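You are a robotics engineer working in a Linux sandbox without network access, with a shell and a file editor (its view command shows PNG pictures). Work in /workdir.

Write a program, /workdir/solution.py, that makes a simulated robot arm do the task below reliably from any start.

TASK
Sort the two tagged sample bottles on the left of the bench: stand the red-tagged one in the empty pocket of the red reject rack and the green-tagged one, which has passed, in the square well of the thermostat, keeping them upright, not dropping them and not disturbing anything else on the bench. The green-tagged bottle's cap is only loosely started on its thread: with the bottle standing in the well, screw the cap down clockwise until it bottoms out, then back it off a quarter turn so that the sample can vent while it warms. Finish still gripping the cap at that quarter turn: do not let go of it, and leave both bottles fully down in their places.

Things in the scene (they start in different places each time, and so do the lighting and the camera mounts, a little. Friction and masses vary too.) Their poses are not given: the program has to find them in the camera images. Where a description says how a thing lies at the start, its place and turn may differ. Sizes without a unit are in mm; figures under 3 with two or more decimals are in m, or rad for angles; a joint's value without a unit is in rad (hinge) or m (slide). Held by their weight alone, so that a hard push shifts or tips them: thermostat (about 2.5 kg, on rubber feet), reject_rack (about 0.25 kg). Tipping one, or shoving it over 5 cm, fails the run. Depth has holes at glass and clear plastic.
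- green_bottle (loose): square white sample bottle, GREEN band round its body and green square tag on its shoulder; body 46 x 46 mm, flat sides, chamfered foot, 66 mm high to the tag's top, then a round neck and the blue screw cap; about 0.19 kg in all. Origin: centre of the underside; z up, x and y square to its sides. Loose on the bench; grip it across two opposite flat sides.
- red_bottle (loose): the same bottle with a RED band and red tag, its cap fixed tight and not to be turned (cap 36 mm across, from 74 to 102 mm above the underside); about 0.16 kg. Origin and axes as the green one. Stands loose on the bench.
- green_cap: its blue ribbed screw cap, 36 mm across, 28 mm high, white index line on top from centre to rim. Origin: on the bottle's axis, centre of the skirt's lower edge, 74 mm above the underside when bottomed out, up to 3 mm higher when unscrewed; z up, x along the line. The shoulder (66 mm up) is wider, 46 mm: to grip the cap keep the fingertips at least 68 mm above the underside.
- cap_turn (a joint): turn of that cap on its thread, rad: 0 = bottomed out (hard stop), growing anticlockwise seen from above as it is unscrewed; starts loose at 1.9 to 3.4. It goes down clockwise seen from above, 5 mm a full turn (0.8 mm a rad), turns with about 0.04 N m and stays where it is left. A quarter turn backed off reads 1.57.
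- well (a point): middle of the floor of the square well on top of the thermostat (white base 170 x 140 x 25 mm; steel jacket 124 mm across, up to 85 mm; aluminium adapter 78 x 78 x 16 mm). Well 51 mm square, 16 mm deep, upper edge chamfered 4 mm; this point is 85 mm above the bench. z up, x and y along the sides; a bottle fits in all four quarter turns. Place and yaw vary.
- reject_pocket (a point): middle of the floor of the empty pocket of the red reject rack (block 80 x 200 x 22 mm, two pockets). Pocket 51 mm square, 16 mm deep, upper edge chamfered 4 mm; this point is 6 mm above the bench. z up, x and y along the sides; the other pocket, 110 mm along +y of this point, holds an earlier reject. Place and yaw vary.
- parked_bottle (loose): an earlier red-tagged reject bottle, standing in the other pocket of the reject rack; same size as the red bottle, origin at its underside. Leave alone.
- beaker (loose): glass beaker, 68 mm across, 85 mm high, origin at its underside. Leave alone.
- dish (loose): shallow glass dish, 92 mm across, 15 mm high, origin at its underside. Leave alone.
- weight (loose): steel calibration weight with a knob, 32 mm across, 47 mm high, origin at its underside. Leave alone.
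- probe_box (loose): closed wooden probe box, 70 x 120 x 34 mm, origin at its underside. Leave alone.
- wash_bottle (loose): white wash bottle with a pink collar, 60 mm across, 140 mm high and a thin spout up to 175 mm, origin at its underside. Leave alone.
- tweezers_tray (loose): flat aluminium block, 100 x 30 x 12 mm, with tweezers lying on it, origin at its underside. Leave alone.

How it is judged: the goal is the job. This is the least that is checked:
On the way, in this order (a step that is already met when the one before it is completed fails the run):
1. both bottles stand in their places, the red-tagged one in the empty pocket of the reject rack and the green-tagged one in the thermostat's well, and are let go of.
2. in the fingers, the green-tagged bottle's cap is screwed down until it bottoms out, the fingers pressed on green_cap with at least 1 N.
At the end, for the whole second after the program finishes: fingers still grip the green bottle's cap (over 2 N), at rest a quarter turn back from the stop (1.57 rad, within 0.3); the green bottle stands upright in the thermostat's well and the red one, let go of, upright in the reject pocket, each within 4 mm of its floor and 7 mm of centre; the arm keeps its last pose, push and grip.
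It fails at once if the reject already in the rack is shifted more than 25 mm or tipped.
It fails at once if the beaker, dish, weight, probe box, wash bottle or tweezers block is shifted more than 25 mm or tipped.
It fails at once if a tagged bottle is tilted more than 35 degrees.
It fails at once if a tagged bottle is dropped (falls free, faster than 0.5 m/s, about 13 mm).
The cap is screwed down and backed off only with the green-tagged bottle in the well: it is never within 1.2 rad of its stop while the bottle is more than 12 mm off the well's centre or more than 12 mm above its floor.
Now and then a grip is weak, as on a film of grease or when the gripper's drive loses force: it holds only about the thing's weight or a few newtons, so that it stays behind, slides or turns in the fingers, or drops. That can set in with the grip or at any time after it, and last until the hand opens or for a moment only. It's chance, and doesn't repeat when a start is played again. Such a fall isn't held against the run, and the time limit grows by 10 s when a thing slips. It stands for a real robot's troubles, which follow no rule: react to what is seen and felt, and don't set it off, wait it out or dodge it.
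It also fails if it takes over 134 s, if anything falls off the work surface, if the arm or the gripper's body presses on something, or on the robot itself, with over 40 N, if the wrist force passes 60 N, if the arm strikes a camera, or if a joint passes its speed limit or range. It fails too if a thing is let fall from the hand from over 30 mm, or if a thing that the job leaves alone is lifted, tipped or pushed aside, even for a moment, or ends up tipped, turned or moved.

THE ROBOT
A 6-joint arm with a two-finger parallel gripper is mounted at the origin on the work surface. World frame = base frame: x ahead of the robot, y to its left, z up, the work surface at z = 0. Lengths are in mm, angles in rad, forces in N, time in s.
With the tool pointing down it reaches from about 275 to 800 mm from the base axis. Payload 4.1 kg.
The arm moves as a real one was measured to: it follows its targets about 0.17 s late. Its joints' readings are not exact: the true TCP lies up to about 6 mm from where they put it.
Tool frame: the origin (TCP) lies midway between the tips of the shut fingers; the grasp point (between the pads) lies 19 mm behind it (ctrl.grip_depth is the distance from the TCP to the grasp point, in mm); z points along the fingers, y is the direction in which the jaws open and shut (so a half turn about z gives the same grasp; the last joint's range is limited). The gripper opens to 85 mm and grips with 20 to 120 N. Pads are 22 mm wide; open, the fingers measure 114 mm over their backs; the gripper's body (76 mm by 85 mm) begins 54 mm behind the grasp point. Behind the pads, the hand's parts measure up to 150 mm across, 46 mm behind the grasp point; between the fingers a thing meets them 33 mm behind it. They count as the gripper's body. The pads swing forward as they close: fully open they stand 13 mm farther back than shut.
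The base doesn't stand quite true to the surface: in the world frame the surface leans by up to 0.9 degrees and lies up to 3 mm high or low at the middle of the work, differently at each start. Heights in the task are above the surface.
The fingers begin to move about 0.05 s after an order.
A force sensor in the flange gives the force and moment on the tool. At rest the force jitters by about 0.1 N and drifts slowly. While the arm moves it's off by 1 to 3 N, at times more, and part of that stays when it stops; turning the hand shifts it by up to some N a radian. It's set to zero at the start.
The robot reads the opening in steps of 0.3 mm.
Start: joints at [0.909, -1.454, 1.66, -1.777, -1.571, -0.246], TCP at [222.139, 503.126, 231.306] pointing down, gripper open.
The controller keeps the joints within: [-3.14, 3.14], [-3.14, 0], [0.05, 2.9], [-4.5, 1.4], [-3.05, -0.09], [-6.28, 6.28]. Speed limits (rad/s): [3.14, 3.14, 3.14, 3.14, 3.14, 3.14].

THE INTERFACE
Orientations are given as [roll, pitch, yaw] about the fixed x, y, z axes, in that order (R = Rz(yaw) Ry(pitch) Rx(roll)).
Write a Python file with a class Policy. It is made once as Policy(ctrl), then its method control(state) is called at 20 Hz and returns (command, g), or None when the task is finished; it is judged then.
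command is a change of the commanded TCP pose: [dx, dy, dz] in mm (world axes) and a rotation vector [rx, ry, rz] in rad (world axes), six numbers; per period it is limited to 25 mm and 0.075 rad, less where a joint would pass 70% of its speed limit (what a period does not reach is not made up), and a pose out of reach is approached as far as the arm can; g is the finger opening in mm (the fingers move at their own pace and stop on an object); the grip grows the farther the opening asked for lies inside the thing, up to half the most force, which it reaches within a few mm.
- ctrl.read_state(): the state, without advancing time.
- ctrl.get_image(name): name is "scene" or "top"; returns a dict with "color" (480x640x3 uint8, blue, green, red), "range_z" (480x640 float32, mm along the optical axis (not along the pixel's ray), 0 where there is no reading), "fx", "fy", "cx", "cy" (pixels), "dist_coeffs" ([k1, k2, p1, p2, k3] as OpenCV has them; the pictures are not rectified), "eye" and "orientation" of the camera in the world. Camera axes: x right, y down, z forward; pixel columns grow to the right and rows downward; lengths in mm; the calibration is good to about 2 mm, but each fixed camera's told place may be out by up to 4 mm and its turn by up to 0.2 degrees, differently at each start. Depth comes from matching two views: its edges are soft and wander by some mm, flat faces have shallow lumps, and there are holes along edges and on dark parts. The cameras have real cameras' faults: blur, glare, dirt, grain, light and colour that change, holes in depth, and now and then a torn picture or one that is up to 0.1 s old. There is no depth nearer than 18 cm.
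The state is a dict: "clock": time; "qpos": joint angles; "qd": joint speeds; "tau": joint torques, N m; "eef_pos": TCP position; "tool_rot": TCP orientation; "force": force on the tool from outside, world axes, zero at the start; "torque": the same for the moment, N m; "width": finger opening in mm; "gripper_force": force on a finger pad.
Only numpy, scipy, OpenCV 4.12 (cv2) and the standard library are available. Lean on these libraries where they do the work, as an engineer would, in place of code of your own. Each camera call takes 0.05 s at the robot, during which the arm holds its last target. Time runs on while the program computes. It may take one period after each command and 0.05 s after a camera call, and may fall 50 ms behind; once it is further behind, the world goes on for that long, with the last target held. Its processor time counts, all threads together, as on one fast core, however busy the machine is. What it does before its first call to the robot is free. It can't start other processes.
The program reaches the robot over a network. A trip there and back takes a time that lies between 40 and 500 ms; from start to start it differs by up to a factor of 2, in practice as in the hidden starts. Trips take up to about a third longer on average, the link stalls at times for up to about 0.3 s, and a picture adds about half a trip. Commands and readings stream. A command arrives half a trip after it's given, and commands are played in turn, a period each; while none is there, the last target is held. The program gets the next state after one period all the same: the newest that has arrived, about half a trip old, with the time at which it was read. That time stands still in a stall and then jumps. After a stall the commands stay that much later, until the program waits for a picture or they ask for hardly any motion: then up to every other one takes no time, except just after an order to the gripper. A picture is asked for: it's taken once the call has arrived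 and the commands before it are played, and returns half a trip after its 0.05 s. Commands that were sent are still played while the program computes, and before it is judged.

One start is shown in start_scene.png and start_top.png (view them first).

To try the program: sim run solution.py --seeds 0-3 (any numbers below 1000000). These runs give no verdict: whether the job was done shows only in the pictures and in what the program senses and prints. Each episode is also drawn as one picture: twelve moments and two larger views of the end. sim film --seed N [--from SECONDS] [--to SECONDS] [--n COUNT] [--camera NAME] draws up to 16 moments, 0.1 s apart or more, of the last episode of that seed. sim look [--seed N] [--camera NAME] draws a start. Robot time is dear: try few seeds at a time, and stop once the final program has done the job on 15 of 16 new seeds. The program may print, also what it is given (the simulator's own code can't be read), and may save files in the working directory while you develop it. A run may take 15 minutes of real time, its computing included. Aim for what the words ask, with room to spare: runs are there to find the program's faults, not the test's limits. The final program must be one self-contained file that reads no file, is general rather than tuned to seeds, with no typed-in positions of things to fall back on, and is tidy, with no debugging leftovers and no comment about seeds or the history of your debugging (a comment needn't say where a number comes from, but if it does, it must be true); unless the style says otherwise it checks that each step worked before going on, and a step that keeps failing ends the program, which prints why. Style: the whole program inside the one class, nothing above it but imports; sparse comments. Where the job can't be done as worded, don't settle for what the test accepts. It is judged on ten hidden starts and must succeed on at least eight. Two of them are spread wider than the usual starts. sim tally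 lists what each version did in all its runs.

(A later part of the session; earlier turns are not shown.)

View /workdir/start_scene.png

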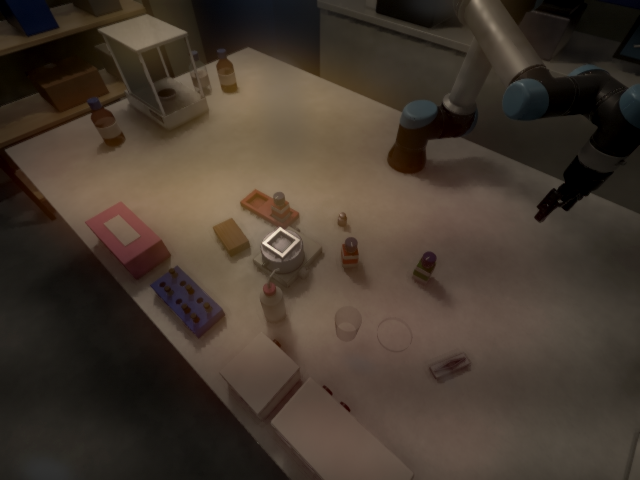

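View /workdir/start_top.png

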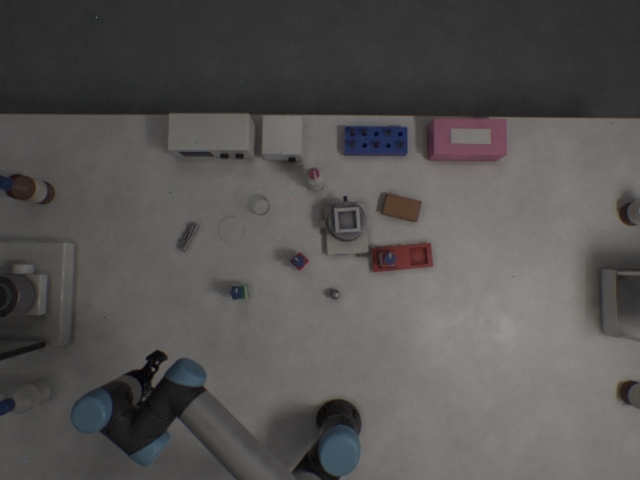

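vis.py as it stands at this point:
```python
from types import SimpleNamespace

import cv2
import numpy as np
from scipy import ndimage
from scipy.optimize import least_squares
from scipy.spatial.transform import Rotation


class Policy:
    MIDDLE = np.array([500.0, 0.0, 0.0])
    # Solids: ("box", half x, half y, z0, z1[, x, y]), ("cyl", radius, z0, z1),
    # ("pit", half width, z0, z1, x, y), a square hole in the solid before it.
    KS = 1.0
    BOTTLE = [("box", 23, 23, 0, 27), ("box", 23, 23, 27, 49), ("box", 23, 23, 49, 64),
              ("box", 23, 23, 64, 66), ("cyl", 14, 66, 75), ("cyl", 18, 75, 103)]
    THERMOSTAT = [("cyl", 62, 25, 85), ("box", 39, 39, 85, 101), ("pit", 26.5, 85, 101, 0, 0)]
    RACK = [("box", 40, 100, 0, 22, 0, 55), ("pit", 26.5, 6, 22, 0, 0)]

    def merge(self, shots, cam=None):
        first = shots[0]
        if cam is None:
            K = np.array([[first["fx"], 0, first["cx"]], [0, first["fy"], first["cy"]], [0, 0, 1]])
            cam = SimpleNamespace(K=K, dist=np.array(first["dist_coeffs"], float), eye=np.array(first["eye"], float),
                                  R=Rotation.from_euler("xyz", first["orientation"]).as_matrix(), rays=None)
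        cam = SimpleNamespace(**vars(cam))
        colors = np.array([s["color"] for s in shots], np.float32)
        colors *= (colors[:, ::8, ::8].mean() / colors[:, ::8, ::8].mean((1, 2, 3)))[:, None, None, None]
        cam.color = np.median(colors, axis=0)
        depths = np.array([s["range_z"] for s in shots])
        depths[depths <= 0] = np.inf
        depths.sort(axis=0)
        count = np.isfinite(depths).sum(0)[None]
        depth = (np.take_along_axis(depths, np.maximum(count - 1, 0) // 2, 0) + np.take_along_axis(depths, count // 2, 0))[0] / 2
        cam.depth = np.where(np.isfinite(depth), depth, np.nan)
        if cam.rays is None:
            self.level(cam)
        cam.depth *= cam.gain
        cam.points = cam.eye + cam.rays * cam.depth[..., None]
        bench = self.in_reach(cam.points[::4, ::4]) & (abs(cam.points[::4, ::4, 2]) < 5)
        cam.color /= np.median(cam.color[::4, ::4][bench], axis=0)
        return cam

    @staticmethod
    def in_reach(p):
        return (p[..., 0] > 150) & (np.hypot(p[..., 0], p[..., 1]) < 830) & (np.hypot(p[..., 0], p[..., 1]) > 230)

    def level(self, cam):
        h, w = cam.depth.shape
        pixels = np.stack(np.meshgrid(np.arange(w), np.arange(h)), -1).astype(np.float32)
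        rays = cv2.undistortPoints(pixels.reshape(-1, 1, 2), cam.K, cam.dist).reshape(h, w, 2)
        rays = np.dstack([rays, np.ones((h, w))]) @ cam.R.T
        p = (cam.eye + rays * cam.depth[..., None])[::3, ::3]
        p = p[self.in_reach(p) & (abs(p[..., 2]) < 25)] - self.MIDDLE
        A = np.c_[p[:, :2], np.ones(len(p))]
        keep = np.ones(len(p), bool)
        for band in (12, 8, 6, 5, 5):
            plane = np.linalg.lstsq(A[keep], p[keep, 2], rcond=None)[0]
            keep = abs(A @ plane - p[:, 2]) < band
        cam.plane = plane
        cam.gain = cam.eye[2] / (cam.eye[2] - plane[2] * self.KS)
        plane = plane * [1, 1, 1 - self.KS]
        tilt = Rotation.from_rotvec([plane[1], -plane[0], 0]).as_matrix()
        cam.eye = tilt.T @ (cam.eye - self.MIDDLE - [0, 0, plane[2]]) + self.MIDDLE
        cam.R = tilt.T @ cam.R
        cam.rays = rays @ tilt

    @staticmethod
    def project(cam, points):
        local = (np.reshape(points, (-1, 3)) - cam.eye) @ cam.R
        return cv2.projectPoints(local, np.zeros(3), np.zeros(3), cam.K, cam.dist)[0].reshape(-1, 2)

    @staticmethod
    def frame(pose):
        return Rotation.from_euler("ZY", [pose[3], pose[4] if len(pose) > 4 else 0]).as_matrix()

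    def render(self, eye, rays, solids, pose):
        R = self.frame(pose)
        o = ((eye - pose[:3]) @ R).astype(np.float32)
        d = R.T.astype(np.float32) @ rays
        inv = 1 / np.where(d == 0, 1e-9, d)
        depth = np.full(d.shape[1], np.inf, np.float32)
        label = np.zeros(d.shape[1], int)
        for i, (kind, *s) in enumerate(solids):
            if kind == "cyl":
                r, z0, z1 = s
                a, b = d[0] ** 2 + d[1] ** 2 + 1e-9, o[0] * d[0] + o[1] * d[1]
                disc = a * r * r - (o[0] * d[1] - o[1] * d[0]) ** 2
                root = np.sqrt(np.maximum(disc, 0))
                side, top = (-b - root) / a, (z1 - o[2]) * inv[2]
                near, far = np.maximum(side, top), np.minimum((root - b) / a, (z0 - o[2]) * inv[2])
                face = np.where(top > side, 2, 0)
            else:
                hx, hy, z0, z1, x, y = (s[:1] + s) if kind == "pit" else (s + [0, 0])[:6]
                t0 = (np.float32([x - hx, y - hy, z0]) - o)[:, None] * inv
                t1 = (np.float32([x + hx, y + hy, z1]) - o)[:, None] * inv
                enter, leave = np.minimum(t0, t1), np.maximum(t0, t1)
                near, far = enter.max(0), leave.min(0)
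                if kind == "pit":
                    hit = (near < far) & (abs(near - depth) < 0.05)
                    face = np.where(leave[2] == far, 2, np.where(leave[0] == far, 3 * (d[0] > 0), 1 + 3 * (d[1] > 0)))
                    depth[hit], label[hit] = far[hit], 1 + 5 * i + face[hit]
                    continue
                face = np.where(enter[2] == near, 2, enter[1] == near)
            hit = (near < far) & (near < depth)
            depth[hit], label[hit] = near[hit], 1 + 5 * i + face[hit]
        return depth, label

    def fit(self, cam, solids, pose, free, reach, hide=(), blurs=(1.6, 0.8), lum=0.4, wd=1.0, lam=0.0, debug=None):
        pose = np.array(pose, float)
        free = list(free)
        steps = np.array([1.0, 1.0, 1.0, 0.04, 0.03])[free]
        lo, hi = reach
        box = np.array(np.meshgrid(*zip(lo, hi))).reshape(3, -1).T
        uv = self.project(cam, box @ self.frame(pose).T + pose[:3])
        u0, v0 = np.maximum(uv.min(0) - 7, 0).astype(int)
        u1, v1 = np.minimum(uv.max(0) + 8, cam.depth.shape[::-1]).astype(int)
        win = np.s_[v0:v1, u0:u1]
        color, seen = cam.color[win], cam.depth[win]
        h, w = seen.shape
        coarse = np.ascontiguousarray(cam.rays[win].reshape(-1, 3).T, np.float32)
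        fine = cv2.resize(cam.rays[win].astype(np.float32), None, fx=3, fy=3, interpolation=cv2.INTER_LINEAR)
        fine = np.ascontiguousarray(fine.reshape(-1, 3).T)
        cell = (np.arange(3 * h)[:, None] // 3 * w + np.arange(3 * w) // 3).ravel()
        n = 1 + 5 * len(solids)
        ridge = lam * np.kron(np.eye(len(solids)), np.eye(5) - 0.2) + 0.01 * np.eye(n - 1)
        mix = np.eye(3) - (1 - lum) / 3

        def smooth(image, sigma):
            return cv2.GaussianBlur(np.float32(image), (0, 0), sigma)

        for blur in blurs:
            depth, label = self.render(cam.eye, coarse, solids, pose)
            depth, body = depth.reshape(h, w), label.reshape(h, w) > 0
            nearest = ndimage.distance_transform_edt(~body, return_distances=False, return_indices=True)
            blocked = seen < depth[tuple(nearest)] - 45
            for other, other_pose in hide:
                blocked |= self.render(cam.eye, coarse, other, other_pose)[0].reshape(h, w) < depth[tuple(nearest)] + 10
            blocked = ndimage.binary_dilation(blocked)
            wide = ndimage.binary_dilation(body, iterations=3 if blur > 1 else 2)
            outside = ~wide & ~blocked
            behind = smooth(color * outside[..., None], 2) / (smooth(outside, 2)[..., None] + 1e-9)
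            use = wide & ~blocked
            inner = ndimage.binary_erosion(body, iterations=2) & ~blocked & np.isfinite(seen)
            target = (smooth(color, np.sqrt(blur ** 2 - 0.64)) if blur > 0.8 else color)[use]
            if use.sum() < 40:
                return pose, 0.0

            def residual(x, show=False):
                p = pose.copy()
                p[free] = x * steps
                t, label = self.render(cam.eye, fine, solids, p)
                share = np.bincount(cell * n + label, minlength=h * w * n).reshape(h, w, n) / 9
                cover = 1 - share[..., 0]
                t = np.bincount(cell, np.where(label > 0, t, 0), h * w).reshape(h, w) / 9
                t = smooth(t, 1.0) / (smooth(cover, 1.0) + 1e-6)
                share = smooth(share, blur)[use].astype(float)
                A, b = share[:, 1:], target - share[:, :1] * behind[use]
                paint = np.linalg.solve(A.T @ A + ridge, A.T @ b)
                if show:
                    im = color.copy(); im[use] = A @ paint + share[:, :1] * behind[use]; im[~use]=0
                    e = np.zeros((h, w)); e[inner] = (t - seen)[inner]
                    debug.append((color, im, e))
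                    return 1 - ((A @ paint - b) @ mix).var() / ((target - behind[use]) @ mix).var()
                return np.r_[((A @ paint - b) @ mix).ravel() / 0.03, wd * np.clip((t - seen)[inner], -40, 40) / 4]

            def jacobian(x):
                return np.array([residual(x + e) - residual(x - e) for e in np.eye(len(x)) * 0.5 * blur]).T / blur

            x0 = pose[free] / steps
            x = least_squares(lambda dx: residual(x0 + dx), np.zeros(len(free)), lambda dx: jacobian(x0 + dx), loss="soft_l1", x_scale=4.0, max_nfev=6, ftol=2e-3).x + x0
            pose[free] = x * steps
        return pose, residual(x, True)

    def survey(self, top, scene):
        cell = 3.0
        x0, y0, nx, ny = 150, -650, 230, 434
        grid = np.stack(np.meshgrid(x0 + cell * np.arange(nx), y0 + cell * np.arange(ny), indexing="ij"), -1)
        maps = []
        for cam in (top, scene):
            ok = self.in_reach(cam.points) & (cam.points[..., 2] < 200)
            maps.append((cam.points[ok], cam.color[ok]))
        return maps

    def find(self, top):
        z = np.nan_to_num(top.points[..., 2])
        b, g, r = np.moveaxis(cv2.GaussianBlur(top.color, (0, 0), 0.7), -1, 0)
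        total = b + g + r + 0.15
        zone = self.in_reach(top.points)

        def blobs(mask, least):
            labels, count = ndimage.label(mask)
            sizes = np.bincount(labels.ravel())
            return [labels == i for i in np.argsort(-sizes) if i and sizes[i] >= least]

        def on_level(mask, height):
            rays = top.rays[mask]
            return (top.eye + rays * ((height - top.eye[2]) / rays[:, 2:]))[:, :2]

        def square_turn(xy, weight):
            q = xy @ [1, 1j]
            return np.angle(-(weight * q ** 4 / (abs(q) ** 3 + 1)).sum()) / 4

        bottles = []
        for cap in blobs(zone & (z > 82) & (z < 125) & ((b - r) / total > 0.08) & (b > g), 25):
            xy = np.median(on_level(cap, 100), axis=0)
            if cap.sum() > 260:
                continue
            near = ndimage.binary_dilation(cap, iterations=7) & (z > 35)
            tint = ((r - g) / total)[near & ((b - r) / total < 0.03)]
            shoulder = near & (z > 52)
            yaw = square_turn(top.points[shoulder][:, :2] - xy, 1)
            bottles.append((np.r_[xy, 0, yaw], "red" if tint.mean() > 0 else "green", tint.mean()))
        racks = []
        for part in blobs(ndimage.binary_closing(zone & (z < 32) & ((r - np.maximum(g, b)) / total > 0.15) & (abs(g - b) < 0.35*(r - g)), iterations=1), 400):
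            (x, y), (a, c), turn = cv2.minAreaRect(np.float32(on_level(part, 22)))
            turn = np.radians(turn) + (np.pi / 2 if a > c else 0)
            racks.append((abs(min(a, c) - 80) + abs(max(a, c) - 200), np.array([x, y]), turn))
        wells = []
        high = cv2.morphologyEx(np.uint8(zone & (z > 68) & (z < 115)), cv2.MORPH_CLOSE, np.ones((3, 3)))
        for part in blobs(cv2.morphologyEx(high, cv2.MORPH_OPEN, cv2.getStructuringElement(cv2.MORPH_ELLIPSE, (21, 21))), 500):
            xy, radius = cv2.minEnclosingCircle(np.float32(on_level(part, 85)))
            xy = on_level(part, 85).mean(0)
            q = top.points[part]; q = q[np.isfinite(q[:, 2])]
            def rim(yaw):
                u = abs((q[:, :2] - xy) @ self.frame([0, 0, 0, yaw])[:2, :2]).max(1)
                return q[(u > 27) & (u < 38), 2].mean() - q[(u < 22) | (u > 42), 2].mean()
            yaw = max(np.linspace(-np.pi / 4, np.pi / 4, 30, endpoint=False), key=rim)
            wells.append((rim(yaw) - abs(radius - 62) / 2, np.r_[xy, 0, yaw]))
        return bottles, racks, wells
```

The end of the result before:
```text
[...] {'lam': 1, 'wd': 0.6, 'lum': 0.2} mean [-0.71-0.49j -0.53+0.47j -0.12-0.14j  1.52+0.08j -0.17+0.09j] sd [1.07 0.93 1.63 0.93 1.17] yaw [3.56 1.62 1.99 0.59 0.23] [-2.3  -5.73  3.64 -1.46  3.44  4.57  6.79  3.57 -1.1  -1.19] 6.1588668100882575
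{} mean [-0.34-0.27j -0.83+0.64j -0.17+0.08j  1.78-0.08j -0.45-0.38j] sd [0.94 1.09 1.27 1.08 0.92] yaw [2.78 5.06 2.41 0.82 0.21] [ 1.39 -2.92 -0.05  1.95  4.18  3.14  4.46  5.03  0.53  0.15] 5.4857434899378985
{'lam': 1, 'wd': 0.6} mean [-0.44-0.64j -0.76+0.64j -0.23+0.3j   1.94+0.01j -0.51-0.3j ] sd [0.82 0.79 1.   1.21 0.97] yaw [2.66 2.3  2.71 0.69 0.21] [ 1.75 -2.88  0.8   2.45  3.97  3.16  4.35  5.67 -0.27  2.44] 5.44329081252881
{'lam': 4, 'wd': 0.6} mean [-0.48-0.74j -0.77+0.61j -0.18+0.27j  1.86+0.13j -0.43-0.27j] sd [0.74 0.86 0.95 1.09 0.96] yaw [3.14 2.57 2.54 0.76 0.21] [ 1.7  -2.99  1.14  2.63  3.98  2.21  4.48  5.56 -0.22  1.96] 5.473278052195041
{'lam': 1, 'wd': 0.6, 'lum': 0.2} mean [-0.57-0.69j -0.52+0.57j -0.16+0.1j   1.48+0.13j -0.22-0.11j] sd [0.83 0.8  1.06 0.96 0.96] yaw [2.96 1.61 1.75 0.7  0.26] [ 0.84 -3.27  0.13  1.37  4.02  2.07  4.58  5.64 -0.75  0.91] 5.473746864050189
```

```bash
cd /workdir; sed -i 's/KS = 1.0/KS = 0.6/; s/lum=0.4, wd=1.0, lam=0.0/lum=0.2, wd=0.6, lam=1.0/' vis.py; cp vis.py exp.py; cat >> exp.py <<'E'

    def __init__(self, ctrl):
        self.ctrl = ctrl; self.job = self.run(); self.log=[]; self.tag=''; self.g=85.
    def control(self, state):
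        self.state = state
        r = next(self.job, None)
        self.log.append((self.tag, state, self.cmd.copy(), self.g))
        if r is None:
            import pickle; pickle.dump((self.log,self.ims), open('exp.pk','wb'))
        return r
    def step(self, p=None):
        p = self.cmd if p is None else np.array(p, float)
        d = p - self.cmd; self.cmd = p
        yield np.r_[d[:3], 0, 0, d[3]], self.g
    def wait(self, t):
        for _ in range(int(t*20)): yield from self.step()
    def move(self, p, v=200, w=1.0, smooth=True):
        a = self.cmd.copy(); d = np.array(p) - a
        n = max(2, int(20*max(np.linalg.norm(d[:3])/v, abs(d[3])/w)))
        for s in np.arange(1, n+1)/n: yield from self.step(a + d*(s*s*(3-2*s) if smooth else s))
    def run(self):
        self.ims=[]
        self.cmd = np.r_[self.state['eef_pos'], self.state['tool_rot'][2]]
        top = self.merge([self.ctrl.get_image('top') for _ in range(3)]); sc = self.merge([self.ctrl.get_image('scene') for _ in range(3)])
        b = [x for x in self.find(top)[0] if x[1]=='green'][0][0]
        p = np.mean([self.fit(c, self.BOTTLE, b, (0,1,3), ((-23,-23,0),(23,23,103)), debug=[])[0] for c in (top, sc)], 0); print(p, top.plane, sc.plane)
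        x, y, _, yaw = p
        self.g=0; self.tag='go'
        yield from self.move([x,y,200,yaw]); yield from self.move([x,y,120,yaw],100); yield from self.wait(1)
        self.tag='touch'; f0=self.state['force'][2]
        while self.state['force'][2]-f0<2.5 and self.cmd[2]>90:
            yield from self.step(self.cmd-[0,0,.2,0])
        z0=self.state['eef_pos'][2]-104; print('z0',z0)
        yield from self.wait(1)
        self.tag='up'
        yield from self.move([x,y,z0+125,yaw],50); self.g=85; yield from self.wait(1)
        for h in (54,48,42):
            self.tag='down%d'%h
            yield from self.move([x,y,z0+h,yaw],40); yield from self.wait(1)
            self.tag='close%d'%h
            for g in np.arange(85,50,-3.): self.g=g; yield from self.step()
            for g in (48,46,45,44,43,40):
                self.g=g; yield from self.wait(.8); print(h,g,self.state['width'],self.state['gripper_force'],self.state['force'].round(1))
            self.ims.append(self.ctrl.get_image('scene'))
            self.g=85; yield from self.wait(1)
        self.tag='cap'
        yield from self.move([x,y,z0+82,yaw],40); yield from self.wait(1)
        for g in (40,37,36,35.5,35,34,33,30,35):
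            self.g=g; yield from self.wait(.8); print(g,self.state['width'],self.state['gripper_force'],self.state['force'].round(1))
        self.ims.append(self.ctrl.get_image('scene'))
        self.tag='turn'
        yield from self.move([x,y,z0+82,yaw+2],w=.6,smooth=False); yield from self.wait(1)
        self.g=85; yield from self.wait(1)
        self.tag='free'
        yield from self.move([x,y,z0+130,yaw+2],50)
        yield from self.move([x,y,z0+130,yaw-2],w=.8,smooth=False); yield from self.wait(1)
        yield from self.move([x,y,z0+130,yaw-.5],w=.5,smooth=False); yield from self.wait(1)
E
sim run exp.py --seeds 1; python3 -c "import matplotlib; print(matplotlib.__version__)"; ls pics
```

```text
seed 1: ran (68.67 s, 0.82 s of it while the program computed)
  peaks (forces smoothed over 0.04 s; joint_speed as a share of its limit): {'wrist_N': 39.37, 'joint_speed': 0.25}
  printed:
    [429.41293396 115.09523112   0.          -0.54294102] [-1.37581401e-02  3.02193586e-03  5.02727481e+00] [-1.18041363e-02  1.47052574e-03 -3.96324756e+00]
    z0 4.845922259346551
    54 48 48.048 0.2352798543870449 [-8.1  1.5  0.8]
    54 46 45.864000000000004 0.45981486327946186 [-8.3  1.1  1. ]
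    54 45 45.24 19.549083709716797 [-8.7  1.7  3.5]
    54 44 44.928 38.935418128967285 [-9.3  1.4  5.8]
    54 43 44.303999999999995 58.20144474506378 [-9.6  0.9  8.5]
    54 40 43.992 59.77969944477081 [-9.5  1.1  8.8]
    48 48 48.048 0.0 [-7.5  2.3  0.7]
    48 46 45.864000000000004 0.7792779989540577 [-7.2  2.6  0.6]
    48 45 45.552 22.98748791217804 [-7.5  2.3  2.9]
    48 44 44.928 45.76765537261963 [-7.8  2.5  5. ]
    48 43 44.61599999999999 61.09224557876587 [-7.7  2.6  6.9]
    48 40 44.61599999999999 61.09180927276611 [-7.7  2.7  6.8]
    42 48 48.048 0.0 [-7.8  1.7  0.2]
    42 46 46.176 1.2415588460862637 [-7.8  2.2  0.7]
    42 45 45.552 25.849763453006744 [-8.4  1.7  3.1]
    42 44 44.928 51.45163536071777 [-8.9  2.1  5.4]
    42 43 44.928 60.83103060722351 [-8.7  1.6  5.9]
    42 40 44.928 60.831642150878906 [-8.7  1.8  6.4]
    40 40.248 0.0 [-7.7  2.3 -0.9]
    37 37.128 0.0 [-7.9  2.4 -0.6]
    36 35.88 0.29547385638579726 [-7.6  2.5  0.1]
    35.5 35.568000000000005 7.634580507874489 [-7.6  2.6  0.7]
    35 35.256 16.77881509065628 [-8.2  2.7  1.3]
    34 34.632 36.53107702732086 [-8.6  2.2  3.3]
    33 34.31999999999999 57.24738836288452 [-9.2  2.5  5.2]
    30 34.007999999999996 59.04364228248596 [-9.   2.1  5.8]
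    35 34.944 24.56888884305954 [-7.2  1.8  1.8]
seed 1 drawn, picture: /workdir/pics/film_11_1.png
1 run
film_11_1.png
Traceback (most recent call last):
  File "<string>", line 1, in <module>
    import matplotlib; print(matplotlib.__version__)
    ^^^^^^^^^^^^^^^^^
ModuleNotFoundError: No module named 'matplotlib'
```

```bash
cd /workdir; cat > plot.py <<'E'
import cv2,numpy as np
def plot(t,series,fn,marks=(),W=1800,H=170):
    out=[]
    X=lambda a:((np.asarray(a)-t[0])/(t[-1]-t[0])*(W-70)+60)
    for name,ys in series:
        im=np.full((H,W,3),255,np.uint8);ys=np.array(ys,float).reshape(len(t),-1);lo,hi=ys.min(),ys.max()+1e-9
        for tm,lab in marks:
            if t[0]<=tm<=t[-1]:
                cv2.line(im,(int(X(tm)),0),(int(X(tm)),H),(200,200,200))
                if not out: cv2.putText(im,'%s %.0f'%(lab,tm),(int(X(tm)),24+12*(hash(tm)%8)),0,.35,(0,0,0))
        for v in np.linspace(lo,hi,5):
            y=int(H-8-(v-lo)/(hi-lo)*(H-20));cv2.line(im,(55,y),(W,y),(230,230,230));cv2.putText(im,'%.3g'%v,(0,y+4),0,.4,(0,0,0))
        for y,c in zip(ys.T,[(0,0,255),(0,160,0),(255,0,0)]):
            cv2.polylines(im,[np.int32(np.c_[X(t),H-8-(y-lo)/(hi-lo)*(H-20)])],False,c,1,cv2.LINE_AA)
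        cv2.putText(im,name,(70,12),0,.5,(0,0,0));out.append(im)
    cv2.imwrite(fn,np.vstack(out))
E
cat > p1.py <<'E'
import pickle,numpy as np,cv2
from plot import plot
np.set_printoptions(precision=2,suppress=True,linewidth=200)
L,ims=pickle.load(open('exp.pk','rb'));L=L[1:]
g=lambda k:np.array([l[1][k] for l in L]);t=g('clock');cmd=np.array([l[2] for l in L])
marks=[(t[i],L[i][0]) for i in range(1,len(L)) if L[i][0]!=L[i-1][0]]
plot(t,[('z',np.c_[g('eef_pos')[:,2],cmd[:,2]]),('yaw',np.c_[g('tool_rot')[:,2],cmd[:,3]]),('F',g('force')),('Txy',g('torque')[:,:2]),('Tz',g('torque')[:,2]),('w',np.c_[g('width'),[l[3] for l in L]]),('gf',g('gripper_force')),('xy err',np.clip(g('eef_pos')[:,:2]-cmd[:,:2],-1,1))],'a.png',marks)
i=[k for k,l in enumerate(L) if l[0]=='touch']
for k in i[-36:]: print(round(t[k],2),cmd[k,2].round(2),L[k][1]['eef_pos'][2].round(2),L[k][1]['force'],round(L[k][1]['width'],1))
cv2.imwrite('b.png',np.hstack([cv2.resize(cv2.convertScaleAbs(im['color'][140:280,320:410],alpha=1.5),None,fx=5,fy=5,interpolation=cv2.INTER_CUBIC) for im in ims]))
E
python3 p1.py
```

View /workdir/a.png

View /workdir/b.png

View /workdir/pics/film_11_1.png

```text
11.28 109.2 111.93 [-7.5   1.9   0.06] 0.0
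11.33 109.0 111.7 [-7.33  1.92  0.27] 0.0
11.38 108.8 111.49 [-6.78  1.92  0.4 ] 0.0
11.44 108.6 111.26 [-7.13  1.37  0.23] 0.0
11.49 108.4 111.06 [-6.98  1.58  0.2 ] 0.0
11.52 108.2 110.93 [-7.07  1.65  0.19] 0.0
11.58 108.0 110.72 [-6.91  1.62  0.17] 0.0
11.62 107.8 110.53 [-7.19  1.64 -0.03] 0.0
11.68 107.6 110.33 [-7.06  1.37  0.09] 0.0
11.72 107.4 110.13 [-7.34  1.49  0.14] 0.0
11.78 107.2 109.9 [-7.33  1.56 -0.4 ] 0.0
11.83 107.0 109.69 [-7.56  1.42  0.14] 0.0
11.89 106.8 109.46 [-7.14  1.47  0.01] 0.0
11.94 106.6 109.26 [-7.41  1.23  0.11] 0.0
11.98 106.4 109.12 [-7.5   1.25  0.07] 0.0
12.0 106.2 109.03 [-7.1   0.94 -0.21] 0.0
12.05 106.2 108.85 [-8.14  1.28  3.33] 0.0
12.11 106.2 108.79 [-9.2   1.26  6.84] 0.0
12.16 106.2 108.74 [-9.42  1.71  9.89] 0.0
12.24 106.2 108.67 [-10.82   1.93  14.92] 0.0
12.29 106.2 108.63 [-11.34   2.1   17.98] 0.0
12.33 106.2 108.6 [-11.86   1.71  20.17] 0.0
12.38 106.2 108.56 [-12.6    1.9   22.66] 0.0
12.43 106.2 108.52 [-13.44   1.78  26.04] 0.0
12.49 106.2 108.47 [-14.04   2.47  29.61] 0.0
12.54 106.2 108.43 [-14.77   2.55  32.14] 0.0
12.59 106.2 108.39 [-15.06   3.33  35.19] 0.0
12.64 106.2 108.36 [-15.89   3.03  37.29] 0.0
12.69 106.2 108.35 [-16.12   3.35  38.75] 0.0
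12.74 106.2 108.35 [-16.26   2.92  39.17] 0.0
12.78 106.2 108.34 [-16.47   3.26  39.21] 0.0
12.83 106.2 108.34 [-16.42   3.03  39.27] 0.0
12.88 106.2 108.34 [-16.21   3.06  39.5 ] 0.0
12.91 106.2 108.34 [-16.39   3.13  39.27] 0.0
12.96 106.2 108.34 [-16.31   3.05  39.55] 0.0
13.01 106.2 108.34 [-16.51   2.99  39.48] 0.0
```

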